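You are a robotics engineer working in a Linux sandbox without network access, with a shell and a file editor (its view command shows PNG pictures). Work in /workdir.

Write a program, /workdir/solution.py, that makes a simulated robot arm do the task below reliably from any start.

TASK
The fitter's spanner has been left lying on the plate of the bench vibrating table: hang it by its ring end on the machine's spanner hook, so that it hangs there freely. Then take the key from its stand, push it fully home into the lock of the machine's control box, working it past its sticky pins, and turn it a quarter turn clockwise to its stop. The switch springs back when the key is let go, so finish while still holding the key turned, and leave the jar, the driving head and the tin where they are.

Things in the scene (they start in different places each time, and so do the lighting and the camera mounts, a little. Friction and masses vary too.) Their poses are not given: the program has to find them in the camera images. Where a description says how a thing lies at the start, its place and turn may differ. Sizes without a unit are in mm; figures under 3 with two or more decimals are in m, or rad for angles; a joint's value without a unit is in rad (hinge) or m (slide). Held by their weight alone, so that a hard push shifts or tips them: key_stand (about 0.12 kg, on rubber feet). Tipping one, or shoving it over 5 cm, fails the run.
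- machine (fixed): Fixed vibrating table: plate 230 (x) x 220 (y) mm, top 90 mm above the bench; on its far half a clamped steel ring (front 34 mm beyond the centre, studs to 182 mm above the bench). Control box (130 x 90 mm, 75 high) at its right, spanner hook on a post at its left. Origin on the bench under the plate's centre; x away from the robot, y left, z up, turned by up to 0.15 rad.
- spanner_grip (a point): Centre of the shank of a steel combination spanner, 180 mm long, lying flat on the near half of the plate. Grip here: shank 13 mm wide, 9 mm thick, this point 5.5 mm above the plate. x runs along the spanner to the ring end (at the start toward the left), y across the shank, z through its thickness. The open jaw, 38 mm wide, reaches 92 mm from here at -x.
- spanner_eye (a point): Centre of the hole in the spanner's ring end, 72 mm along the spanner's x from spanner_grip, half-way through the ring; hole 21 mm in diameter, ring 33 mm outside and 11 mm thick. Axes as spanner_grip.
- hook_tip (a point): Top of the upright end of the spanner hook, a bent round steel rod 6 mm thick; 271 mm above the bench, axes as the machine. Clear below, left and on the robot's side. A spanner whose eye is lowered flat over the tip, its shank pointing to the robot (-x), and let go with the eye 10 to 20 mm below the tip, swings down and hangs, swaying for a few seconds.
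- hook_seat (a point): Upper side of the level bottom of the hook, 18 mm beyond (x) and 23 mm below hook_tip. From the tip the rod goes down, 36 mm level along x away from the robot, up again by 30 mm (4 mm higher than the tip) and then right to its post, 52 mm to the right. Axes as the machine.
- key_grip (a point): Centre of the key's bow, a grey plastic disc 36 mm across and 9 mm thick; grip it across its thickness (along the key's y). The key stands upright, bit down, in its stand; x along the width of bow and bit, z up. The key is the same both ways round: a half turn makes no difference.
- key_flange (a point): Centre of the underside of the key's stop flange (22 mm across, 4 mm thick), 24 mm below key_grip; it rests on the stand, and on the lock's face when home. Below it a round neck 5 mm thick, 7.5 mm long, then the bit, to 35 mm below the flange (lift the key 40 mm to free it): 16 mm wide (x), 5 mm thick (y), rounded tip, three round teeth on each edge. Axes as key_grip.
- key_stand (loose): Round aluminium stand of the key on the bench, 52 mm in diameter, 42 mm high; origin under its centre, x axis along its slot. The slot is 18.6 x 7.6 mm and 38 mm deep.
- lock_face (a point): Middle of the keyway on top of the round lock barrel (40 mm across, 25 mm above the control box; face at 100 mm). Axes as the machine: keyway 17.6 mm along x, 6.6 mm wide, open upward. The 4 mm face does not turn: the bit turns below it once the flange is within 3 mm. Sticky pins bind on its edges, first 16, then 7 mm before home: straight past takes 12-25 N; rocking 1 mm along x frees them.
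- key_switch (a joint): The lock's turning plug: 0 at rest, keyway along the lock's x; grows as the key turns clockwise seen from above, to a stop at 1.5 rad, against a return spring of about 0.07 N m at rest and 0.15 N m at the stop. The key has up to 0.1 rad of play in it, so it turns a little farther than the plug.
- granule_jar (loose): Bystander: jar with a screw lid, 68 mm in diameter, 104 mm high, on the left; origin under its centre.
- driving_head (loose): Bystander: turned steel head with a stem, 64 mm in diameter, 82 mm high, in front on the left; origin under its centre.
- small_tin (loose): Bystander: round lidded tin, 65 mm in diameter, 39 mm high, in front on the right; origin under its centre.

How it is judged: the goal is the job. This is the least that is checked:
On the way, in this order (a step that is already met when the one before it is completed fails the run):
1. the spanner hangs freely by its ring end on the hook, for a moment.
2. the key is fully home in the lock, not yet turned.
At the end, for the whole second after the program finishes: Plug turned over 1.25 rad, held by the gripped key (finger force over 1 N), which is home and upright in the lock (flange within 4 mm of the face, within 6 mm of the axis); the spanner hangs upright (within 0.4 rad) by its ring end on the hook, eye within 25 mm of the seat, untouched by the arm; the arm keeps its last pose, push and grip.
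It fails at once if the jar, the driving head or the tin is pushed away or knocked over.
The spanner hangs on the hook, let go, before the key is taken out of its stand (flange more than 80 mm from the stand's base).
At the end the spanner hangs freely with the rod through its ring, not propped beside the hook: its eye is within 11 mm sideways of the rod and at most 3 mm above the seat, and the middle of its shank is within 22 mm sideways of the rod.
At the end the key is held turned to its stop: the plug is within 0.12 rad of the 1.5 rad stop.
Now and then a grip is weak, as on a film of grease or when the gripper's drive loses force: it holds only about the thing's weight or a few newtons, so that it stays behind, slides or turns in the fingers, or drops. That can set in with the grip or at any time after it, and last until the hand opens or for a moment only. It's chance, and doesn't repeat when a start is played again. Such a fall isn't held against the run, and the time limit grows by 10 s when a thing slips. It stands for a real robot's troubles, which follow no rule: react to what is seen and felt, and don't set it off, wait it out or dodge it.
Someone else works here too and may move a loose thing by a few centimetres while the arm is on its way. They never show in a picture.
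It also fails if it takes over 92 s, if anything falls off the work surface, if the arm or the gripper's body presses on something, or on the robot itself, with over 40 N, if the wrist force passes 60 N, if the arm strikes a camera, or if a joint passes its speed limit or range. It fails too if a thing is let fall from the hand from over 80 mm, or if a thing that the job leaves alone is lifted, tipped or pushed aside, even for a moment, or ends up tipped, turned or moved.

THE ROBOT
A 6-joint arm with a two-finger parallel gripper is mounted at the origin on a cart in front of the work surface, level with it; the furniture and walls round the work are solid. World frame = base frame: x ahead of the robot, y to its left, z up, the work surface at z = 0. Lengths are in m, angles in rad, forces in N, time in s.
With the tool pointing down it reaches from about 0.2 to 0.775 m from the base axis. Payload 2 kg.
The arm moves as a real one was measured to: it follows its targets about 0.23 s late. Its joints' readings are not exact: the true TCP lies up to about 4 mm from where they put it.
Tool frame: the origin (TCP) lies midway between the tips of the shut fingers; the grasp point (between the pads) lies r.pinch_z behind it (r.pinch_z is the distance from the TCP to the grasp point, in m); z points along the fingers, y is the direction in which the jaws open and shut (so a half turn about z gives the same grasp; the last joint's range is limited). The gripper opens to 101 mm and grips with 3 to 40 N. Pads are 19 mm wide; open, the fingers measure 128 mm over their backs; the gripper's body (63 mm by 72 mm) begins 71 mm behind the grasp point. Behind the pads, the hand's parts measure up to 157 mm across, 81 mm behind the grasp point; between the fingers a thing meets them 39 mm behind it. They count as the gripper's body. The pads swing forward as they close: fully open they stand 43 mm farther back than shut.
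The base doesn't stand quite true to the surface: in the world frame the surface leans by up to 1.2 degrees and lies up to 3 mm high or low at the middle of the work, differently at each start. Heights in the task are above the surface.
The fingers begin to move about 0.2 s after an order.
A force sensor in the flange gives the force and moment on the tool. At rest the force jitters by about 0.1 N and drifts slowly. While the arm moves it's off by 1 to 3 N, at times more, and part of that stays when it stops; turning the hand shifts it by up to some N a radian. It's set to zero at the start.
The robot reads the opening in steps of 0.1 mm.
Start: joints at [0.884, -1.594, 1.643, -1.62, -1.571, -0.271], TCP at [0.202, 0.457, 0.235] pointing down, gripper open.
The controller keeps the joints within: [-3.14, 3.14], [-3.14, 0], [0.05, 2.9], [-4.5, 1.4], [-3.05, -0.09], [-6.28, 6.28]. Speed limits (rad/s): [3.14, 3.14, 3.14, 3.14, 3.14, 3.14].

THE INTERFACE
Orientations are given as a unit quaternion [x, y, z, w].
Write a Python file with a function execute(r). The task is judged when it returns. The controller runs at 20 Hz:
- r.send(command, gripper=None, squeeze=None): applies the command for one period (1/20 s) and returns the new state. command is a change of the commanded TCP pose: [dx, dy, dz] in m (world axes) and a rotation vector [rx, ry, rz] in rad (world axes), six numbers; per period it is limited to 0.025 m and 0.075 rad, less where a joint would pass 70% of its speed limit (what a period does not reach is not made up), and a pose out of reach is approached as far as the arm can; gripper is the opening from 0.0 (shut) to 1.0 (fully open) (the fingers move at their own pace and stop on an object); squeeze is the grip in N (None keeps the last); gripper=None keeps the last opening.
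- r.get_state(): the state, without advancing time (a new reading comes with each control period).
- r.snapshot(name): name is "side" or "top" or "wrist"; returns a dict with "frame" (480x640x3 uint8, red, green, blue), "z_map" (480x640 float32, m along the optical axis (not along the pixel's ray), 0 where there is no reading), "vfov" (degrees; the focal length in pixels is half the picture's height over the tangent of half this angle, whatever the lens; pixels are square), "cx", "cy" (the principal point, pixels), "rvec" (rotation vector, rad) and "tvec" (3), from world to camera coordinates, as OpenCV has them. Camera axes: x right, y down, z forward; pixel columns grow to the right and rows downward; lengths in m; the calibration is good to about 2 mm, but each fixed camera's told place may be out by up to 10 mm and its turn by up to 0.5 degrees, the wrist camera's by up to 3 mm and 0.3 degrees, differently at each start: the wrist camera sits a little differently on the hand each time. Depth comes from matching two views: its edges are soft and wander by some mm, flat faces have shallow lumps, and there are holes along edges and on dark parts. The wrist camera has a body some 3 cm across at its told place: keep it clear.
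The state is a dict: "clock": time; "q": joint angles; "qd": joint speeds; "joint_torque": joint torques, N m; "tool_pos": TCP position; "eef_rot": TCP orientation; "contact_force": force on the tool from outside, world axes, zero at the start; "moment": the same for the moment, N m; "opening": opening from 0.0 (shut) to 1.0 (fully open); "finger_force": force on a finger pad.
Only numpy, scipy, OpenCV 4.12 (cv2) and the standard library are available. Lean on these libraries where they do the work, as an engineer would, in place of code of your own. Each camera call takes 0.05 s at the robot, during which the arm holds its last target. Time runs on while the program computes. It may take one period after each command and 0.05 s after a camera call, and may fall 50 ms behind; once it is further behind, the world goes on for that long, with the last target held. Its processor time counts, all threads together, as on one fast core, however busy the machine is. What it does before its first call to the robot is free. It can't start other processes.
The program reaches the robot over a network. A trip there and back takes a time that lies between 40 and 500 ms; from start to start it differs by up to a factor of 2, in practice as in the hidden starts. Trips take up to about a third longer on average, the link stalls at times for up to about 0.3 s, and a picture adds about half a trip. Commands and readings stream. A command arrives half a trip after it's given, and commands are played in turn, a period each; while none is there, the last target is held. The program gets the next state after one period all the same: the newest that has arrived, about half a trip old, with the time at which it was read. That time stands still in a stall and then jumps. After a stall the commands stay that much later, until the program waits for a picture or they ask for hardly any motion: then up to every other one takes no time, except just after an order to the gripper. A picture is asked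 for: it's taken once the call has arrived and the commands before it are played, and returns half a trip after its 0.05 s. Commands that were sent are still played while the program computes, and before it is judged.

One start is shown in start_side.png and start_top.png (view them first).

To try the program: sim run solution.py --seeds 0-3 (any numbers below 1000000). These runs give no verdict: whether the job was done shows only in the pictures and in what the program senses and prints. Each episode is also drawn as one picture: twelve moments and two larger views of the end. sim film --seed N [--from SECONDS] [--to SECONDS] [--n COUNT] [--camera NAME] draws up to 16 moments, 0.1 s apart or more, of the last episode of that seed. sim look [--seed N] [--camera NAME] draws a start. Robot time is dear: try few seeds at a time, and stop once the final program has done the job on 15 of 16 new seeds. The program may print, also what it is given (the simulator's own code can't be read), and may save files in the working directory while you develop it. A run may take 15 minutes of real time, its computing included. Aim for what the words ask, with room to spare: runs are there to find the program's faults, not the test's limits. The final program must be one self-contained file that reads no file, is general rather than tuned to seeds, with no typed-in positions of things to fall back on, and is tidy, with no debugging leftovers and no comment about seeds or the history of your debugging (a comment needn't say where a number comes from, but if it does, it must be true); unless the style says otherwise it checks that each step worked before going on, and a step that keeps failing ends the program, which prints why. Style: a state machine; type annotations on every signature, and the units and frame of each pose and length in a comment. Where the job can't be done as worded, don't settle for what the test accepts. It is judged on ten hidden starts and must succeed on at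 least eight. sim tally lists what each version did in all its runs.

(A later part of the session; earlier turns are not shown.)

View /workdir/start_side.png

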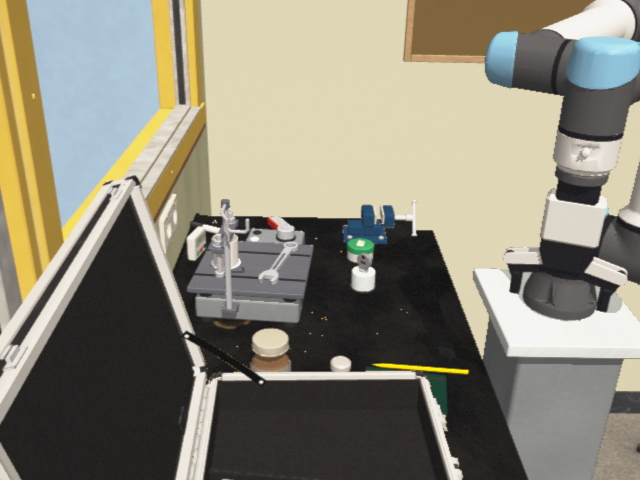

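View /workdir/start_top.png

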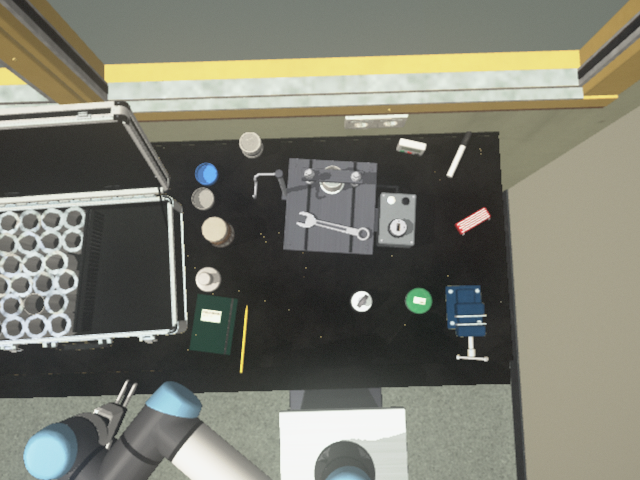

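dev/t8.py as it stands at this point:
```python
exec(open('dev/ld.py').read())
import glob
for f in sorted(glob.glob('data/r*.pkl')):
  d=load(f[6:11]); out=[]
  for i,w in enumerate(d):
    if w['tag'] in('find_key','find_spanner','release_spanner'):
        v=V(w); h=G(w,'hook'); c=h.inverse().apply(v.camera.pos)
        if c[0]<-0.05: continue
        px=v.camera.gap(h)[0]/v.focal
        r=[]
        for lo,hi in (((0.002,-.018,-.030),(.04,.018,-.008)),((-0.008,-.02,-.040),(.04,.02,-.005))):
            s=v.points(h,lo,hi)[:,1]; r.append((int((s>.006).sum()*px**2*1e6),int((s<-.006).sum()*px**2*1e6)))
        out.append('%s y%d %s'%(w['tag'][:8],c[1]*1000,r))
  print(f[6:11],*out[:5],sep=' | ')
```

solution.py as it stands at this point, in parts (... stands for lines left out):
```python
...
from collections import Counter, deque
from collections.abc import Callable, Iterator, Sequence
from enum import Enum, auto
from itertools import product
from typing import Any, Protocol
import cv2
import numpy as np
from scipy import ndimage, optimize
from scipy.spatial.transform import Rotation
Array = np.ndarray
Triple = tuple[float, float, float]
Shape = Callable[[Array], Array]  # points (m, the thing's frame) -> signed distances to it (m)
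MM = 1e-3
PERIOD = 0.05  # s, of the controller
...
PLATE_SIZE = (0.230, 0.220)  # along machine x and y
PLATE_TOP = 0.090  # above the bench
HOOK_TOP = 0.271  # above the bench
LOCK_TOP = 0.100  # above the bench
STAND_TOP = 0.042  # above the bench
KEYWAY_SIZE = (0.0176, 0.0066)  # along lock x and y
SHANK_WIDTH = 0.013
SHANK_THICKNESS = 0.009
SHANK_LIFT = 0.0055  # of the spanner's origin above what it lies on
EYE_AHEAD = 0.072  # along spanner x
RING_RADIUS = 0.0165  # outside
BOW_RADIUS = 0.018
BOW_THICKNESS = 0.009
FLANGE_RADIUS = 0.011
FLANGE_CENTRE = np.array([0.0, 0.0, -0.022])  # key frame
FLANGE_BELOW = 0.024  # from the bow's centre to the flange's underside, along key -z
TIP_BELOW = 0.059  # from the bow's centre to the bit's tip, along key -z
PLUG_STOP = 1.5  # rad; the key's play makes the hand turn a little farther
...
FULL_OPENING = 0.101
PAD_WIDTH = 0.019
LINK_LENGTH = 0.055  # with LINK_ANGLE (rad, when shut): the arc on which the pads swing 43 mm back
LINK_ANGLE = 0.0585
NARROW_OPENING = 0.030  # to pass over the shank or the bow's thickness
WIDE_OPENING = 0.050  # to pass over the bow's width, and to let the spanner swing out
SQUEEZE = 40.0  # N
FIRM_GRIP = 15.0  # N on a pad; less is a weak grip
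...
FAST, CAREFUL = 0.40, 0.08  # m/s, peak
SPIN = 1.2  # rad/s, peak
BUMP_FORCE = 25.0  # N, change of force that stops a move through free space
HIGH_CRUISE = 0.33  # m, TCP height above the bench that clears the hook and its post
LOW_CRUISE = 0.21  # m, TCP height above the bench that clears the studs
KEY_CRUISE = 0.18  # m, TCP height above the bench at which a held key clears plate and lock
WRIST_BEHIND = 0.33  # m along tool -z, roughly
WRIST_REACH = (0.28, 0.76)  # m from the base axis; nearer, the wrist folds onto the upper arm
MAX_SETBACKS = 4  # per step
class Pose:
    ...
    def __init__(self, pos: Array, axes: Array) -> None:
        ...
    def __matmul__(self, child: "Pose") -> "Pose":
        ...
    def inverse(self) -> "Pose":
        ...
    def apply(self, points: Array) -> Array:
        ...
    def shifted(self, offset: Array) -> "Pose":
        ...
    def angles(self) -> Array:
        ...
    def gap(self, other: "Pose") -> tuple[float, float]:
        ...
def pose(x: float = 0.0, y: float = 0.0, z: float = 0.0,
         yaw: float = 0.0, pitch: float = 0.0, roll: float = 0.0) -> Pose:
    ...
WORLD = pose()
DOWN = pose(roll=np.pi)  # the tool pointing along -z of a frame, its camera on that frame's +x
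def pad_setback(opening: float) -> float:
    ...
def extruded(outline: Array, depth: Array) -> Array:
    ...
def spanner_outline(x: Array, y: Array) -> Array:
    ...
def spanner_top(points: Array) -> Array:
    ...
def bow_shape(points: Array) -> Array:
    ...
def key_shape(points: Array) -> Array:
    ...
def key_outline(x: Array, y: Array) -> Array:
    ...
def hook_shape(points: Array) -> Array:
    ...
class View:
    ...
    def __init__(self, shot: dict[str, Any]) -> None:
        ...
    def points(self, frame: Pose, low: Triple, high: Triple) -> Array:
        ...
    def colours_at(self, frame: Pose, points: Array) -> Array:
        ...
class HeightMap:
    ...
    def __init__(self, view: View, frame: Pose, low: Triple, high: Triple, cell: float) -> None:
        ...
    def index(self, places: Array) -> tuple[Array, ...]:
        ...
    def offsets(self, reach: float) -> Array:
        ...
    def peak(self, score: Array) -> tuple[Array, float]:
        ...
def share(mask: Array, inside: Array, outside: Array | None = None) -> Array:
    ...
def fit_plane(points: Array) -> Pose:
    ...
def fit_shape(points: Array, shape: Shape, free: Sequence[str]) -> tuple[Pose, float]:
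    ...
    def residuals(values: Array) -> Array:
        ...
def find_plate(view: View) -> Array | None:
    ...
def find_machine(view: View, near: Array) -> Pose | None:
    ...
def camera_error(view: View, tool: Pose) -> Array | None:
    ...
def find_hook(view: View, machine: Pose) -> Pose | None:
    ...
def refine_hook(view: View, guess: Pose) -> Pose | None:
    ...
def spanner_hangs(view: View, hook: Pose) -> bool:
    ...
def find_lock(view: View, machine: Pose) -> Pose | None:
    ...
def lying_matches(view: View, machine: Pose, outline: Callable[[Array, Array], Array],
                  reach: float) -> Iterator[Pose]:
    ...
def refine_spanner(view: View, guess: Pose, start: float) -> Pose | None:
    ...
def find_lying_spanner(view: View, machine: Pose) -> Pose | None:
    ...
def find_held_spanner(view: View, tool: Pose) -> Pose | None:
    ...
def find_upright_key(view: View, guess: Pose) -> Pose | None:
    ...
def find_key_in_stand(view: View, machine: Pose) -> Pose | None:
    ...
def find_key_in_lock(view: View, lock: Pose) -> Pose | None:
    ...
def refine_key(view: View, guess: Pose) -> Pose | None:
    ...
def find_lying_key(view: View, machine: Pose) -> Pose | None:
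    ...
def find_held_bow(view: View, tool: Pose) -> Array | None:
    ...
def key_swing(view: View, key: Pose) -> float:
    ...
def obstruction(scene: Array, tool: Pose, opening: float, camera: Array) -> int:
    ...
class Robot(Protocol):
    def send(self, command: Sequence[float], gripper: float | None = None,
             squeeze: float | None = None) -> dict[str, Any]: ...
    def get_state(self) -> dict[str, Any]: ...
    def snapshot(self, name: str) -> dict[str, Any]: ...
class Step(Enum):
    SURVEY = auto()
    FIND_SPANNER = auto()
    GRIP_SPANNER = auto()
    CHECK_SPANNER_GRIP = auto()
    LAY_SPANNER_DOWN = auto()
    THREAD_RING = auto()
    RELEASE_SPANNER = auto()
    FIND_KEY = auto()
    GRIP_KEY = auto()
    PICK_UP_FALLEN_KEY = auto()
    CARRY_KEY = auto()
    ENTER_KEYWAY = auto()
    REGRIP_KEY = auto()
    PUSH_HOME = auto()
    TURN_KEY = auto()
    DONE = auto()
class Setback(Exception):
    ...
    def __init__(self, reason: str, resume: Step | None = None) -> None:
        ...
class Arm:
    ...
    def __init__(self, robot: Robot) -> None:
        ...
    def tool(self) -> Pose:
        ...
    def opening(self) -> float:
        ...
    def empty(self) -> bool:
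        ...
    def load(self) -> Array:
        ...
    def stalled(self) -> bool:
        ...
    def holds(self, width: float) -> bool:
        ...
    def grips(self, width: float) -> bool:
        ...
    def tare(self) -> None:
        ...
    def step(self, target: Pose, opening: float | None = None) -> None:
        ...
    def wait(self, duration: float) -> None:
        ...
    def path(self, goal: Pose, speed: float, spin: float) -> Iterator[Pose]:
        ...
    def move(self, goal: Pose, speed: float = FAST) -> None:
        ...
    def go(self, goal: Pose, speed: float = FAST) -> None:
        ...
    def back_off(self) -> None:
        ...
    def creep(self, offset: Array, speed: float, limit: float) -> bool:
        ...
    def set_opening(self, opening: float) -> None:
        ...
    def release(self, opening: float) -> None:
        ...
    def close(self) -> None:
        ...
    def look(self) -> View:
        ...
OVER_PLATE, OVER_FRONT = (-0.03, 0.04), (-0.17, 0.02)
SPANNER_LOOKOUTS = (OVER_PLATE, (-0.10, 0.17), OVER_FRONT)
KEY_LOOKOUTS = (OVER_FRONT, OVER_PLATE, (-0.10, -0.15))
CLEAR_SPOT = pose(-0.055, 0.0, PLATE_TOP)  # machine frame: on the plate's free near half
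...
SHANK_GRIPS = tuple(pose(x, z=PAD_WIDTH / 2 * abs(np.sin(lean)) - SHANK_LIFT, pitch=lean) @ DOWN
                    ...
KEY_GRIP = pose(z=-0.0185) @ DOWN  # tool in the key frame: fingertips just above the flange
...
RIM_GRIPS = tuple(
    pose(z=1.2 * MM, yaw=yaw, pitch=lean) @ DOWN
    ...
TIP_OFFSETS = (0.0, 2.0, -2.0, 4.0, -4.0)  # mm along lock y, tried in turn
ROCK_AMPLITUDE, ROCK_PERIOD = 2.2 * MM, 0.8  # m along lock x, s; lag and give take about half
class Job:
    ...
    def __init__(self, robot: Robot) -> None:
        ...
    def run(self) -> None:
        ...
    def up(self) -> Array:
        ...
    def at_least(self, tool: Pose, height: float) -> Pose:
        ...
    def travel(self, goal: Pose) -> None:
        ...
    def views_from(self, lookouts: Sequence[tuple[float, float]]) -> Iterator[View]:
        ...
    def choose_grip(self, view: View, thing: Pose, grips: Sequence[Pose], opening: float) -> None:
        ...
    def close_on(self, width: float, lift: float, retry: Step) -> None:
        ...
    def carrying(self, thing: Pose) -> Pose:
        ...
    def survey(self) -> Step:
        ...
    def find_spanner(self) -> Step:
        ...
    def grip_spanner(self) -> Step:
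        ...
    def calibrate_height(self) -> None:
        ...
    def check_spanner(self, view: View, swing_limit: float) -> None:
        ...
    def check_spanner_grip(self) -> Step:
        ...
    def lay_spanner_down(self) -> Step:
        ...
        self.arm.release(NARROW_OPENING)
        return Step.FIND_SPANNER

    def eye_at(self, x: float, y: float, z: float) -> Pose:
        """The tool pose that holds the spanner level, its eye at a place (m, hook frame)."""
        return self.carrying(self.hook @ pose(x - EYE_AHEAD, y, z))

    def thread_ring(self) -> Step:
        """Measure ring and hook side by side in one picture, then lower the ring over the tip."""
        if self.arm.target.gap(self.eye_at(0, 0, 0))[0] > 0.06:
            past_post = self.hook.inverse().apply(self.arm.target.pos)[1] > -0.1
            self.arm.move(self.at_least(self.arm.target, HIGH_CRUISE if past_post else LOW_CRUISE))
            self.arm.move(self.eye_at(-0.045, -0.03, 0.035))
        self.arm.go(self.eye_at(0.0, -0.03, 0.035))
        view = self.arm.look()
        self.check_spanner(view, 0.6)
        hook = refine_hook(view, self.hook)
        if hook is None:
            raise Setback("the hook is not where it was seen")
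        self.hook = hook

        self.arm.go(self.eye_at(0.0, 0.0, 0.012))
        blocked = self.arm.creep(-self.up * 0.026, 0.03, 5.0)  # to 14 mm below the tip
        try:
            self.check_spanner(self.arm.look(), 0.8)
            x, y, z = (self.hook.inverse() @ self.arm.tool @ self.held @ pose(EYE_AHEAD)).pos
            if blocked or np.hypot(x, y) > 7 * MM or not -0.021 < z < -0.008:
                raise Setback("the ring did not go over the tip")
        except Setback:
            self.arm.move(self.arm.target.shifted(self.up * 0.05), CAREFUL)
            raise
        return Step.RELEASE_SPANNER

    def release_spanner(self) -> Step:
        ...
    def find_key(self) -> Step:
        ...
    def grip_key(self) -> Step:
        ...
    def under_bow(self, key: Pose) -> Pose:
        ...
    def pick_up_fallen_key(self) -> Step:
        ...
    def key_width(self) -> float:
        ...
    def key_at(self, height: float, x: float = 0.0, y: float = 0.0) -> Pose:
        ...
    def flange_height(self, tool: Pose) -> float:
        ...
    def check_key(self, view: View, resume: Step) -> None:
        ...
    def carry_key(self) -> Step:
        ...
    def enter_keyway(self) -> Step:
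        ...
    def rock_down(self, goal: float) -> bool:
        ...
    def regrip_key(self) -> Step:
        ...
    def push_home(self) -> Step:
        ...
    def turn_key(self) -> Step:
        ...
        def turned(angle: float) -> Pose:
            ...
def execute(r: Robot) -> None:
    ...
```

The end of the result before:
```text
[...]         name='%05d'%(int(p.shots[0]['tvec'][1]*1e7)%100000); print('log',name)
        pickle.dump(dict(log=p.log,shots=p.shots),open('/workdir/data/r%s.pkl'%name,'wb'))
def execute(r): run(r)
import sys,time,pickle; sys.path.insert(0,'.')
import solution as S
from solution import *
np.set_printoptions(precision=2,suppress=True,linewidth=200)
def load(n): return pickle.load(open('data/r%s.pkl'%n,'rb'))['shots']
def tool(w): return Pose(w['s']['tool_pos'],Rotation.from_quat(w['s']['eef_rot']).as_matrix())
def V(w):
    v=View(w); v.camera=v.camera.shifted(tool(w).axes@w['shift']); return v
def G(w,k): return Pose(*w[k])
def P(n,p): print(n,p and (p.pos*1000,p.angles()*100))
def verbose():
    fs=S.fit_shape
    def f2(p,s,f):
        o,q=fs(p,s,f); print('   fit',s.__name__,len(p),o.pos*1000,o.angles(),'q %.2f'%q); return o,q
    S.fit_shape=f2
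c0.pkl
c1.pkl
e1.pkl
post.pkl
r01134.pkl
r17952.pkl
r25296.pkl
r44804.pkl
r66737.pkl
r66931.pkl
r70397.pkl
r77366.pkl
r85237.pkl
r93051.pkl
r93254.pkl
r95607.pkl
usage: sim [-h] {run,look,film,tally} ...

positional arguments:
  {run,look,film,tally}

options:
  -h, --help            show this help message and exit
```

```bash
cd /workdir && sim film --seed 210 --from 19.5 --to 21.0 --n 16 --camera top; sim film --seed 210 --from 19.6 --to 19.9 --n 4 --camera side;  sim film --help
```

```text
picture: /workdir/pics/part_25_210.png
picture: /workdir/pics/part_26_210.png
usage: sim film [-h] [--seed SEED] [--from START] [--to STOP] [--n N]
                [--camera CAMERA]

options:
  -h, --help       show this help message and exit
  --seed SEED
  --from START
  --to STOP
  --n N
  --camera CAMERA
```

View /workdir/pics/part_25_210.png

View /workdir/pics/part_26_210.png

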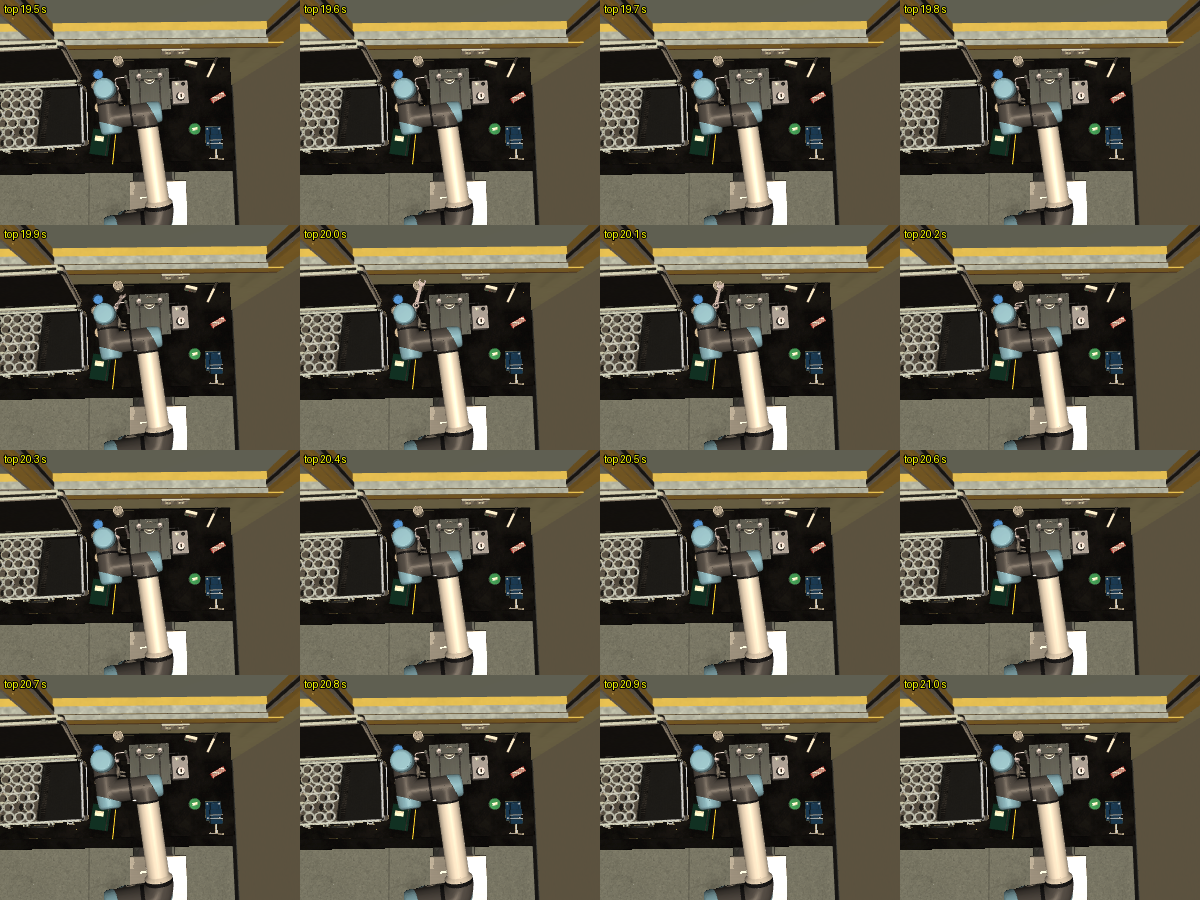

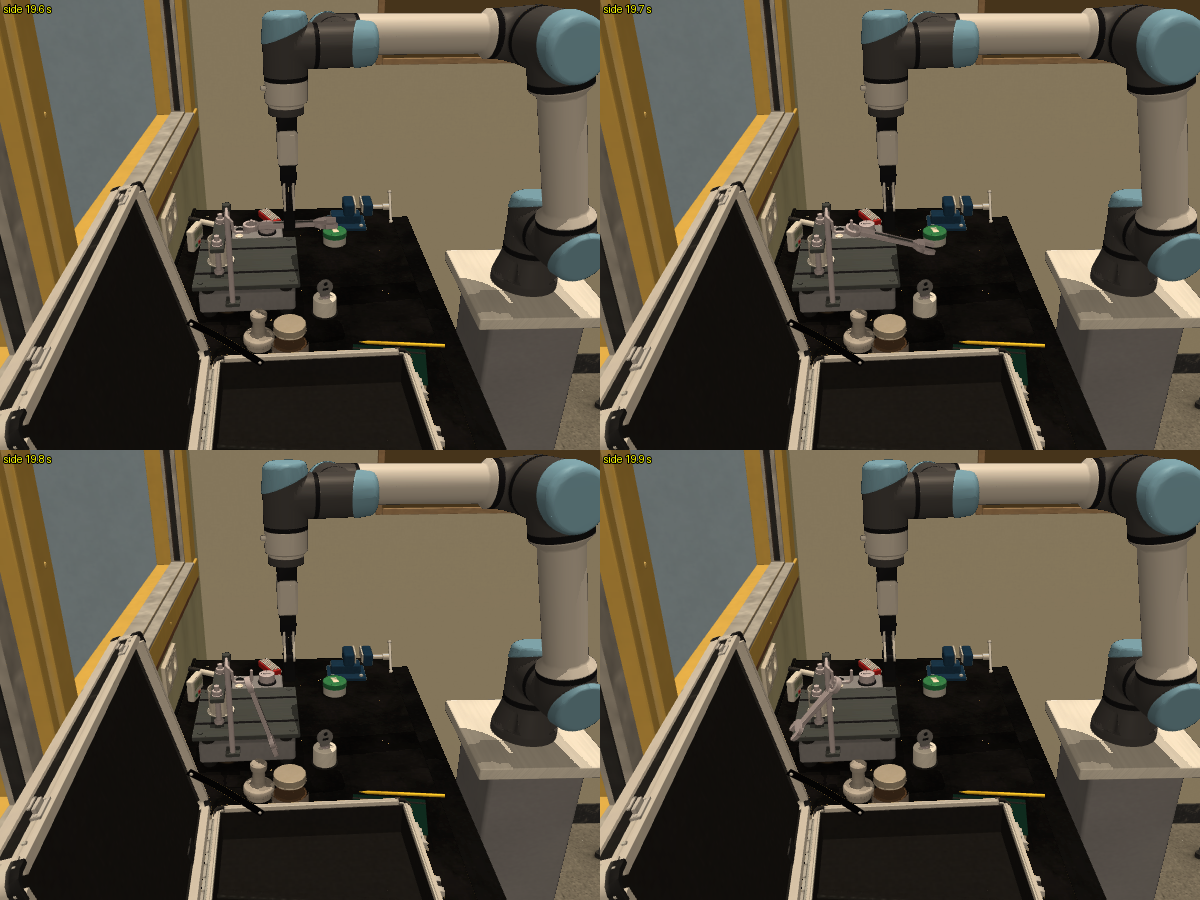

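```bash
cd /workdir && cat > dev/when.py <<'E'
import subprocess,sys,cv2,numpy as np,re
seed,cam=sys.argv[1],sys.argv[2]; x0,x1,y0,y1=map(int,sys.argv[3:7]); ts=list(map(float,sys.argv[7:]))
out=[]
for a,b in zip(ts[::2],ts[1::2]):
    o=subprocess.run(f'sim film --seed {seed} --from {a} --to {b} --n 2 --camera {cam}',shell=True,capture_output=True,text=True).stdout
    im=cv2.imread(re.search(r'/\S+png',o).group(0))
    for k,t in enumerate((a,b)):
        c=cv2.resize(im[y0:y1,600*k+x0:600*k+x1],None,fx=3,fy=3,interpolation=cv2.INTER_CUBIC)
        if not out: ref=c.copy()
        d=cv2.absdiff(c,ref)*2
        c=np.vstack([c,d]); cv2.putText(c,str(t),(3,15),0,0.5,(0,255,255),1); out.append(c)
n=4
while len(out)%n: out.append(out[0]*0)
cv2.imwrite('m.png',np.vstack([np.hstack(out[i:i+n]) for i in range(0,len(out),n)]))
E
python3 dev/when.py 210 side 220 330 285 365 0 2 5 10 15 19 21 25 30 35 40 45
```

View /workdir/m.png

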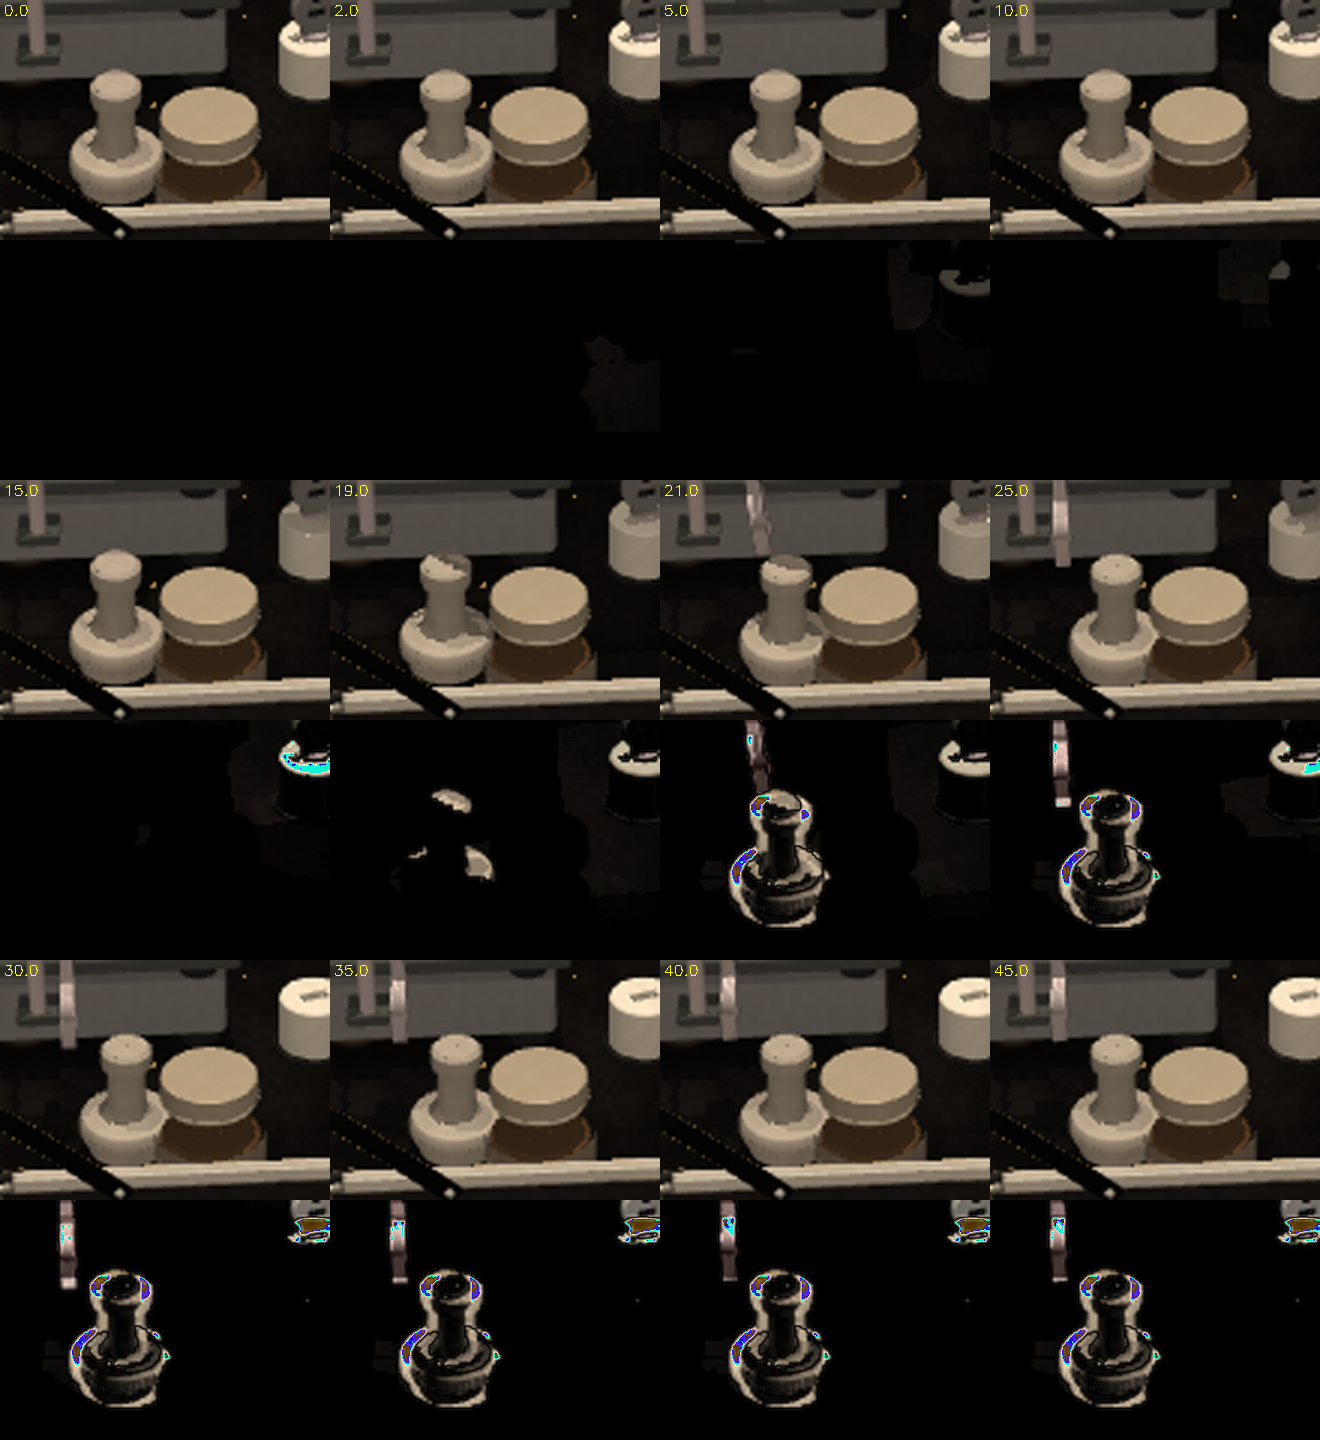

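```bash
cd /workdir && cat > dev/near.py <<'E'
import glob; exec(open('dev/ld.py').read())
out=[]
for f in sorted(glob.glob('data/r*.pkl')):
    sh=load(f[6:11]); ws=[w for w in sh if w['name']=='wrist' and 'hook' in w]
    h=G(ws[0],'hook'); m=G(ws[0],'machine'); base=h@pose(z=-HOOK_TOP)
    z=np.zeros((301,301),np.float32)
    for w in [ws[0]]+[w for w in ws if w['tag']=='thread_ring'][:1]:
        p=V(w).points(base,(-0.2,-0.1,0.0),(0.1,0.2,0.13))
        np.maximum.at(z,(np.rint(100-p[:,0]*1000).astype(int),np.rint(200-p[:,1]*1000).astype(int)),p[:,2])
    z=cv2.dilate(z,np.ones((2,2)))
    im=cv2.applyColorMap(np.uint8(z/0.13*255),cv2.COLORMAP_JET); cv2.line(im,(200,64),(200,100),(255,255,255),2)
    cv2.line(im,(181,0),(181,300),(255,255,255),1);cv2.line(im,(219,0),(219,300),(255,255,255),1)
    cv2.putText(im,f[6:11],(3,15),0,0.5,(255,255,255),1); out.append(im); print(f,h.pos,m.angles())
cv2.imwrite('m.png',np.vstack([np.hstack(out[i:i+4]) for i in range(0,len(out)-3,4)]))
E
python3 dev/near.py; time sim look --seed 200 --camera top
```

View /workdir/m.png

```text
data/r01134.pkl [0.63 0.17 0.27] [ 0.11 -0.01 -0.01]
data/r17952.pkl [0.64 0.16 0.27] [-0.12 -0.01  0.01]
data/r25296.pkl [0.62 0.24 0.27] [ 0.08  0.01 -0.  ]
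data/r44804.pkl [0.65 0.22 0.28] [-0.07 -0.01  0.02]
data/r66737.pkl [0.66 0.22 0.27] [-0.07  0.01  0.  ]
data/r66931.pkl [0.64 0.16 0.27] [ 0.09  0.01 -0.01]
data/r70397.pkl [0.64 0.19 0.27] [-0.14 -0.01 -0.01]
data/r77366.pkl [0.65 0.21 0.27] [-0.07 -0.    0.02]
data/r85237.pkl [0.64 0.17 0.27] [-0.04  0.01  0.01]
data/r93051.pkl [0.67 0.19 0.27] [-0.12  0.01 -0.  ]
data/r93254.pkl [0.64 0.24 0.27] [-0.1  -0.02 -0.01]
data/r95607.pkl [0.67 0.16 0.27] [-0.09  0.01  0.01]
picture: /workdir/pics/look_9.png

real	0m0.940s
user	0m0.030s
sys	0m0.005s
```

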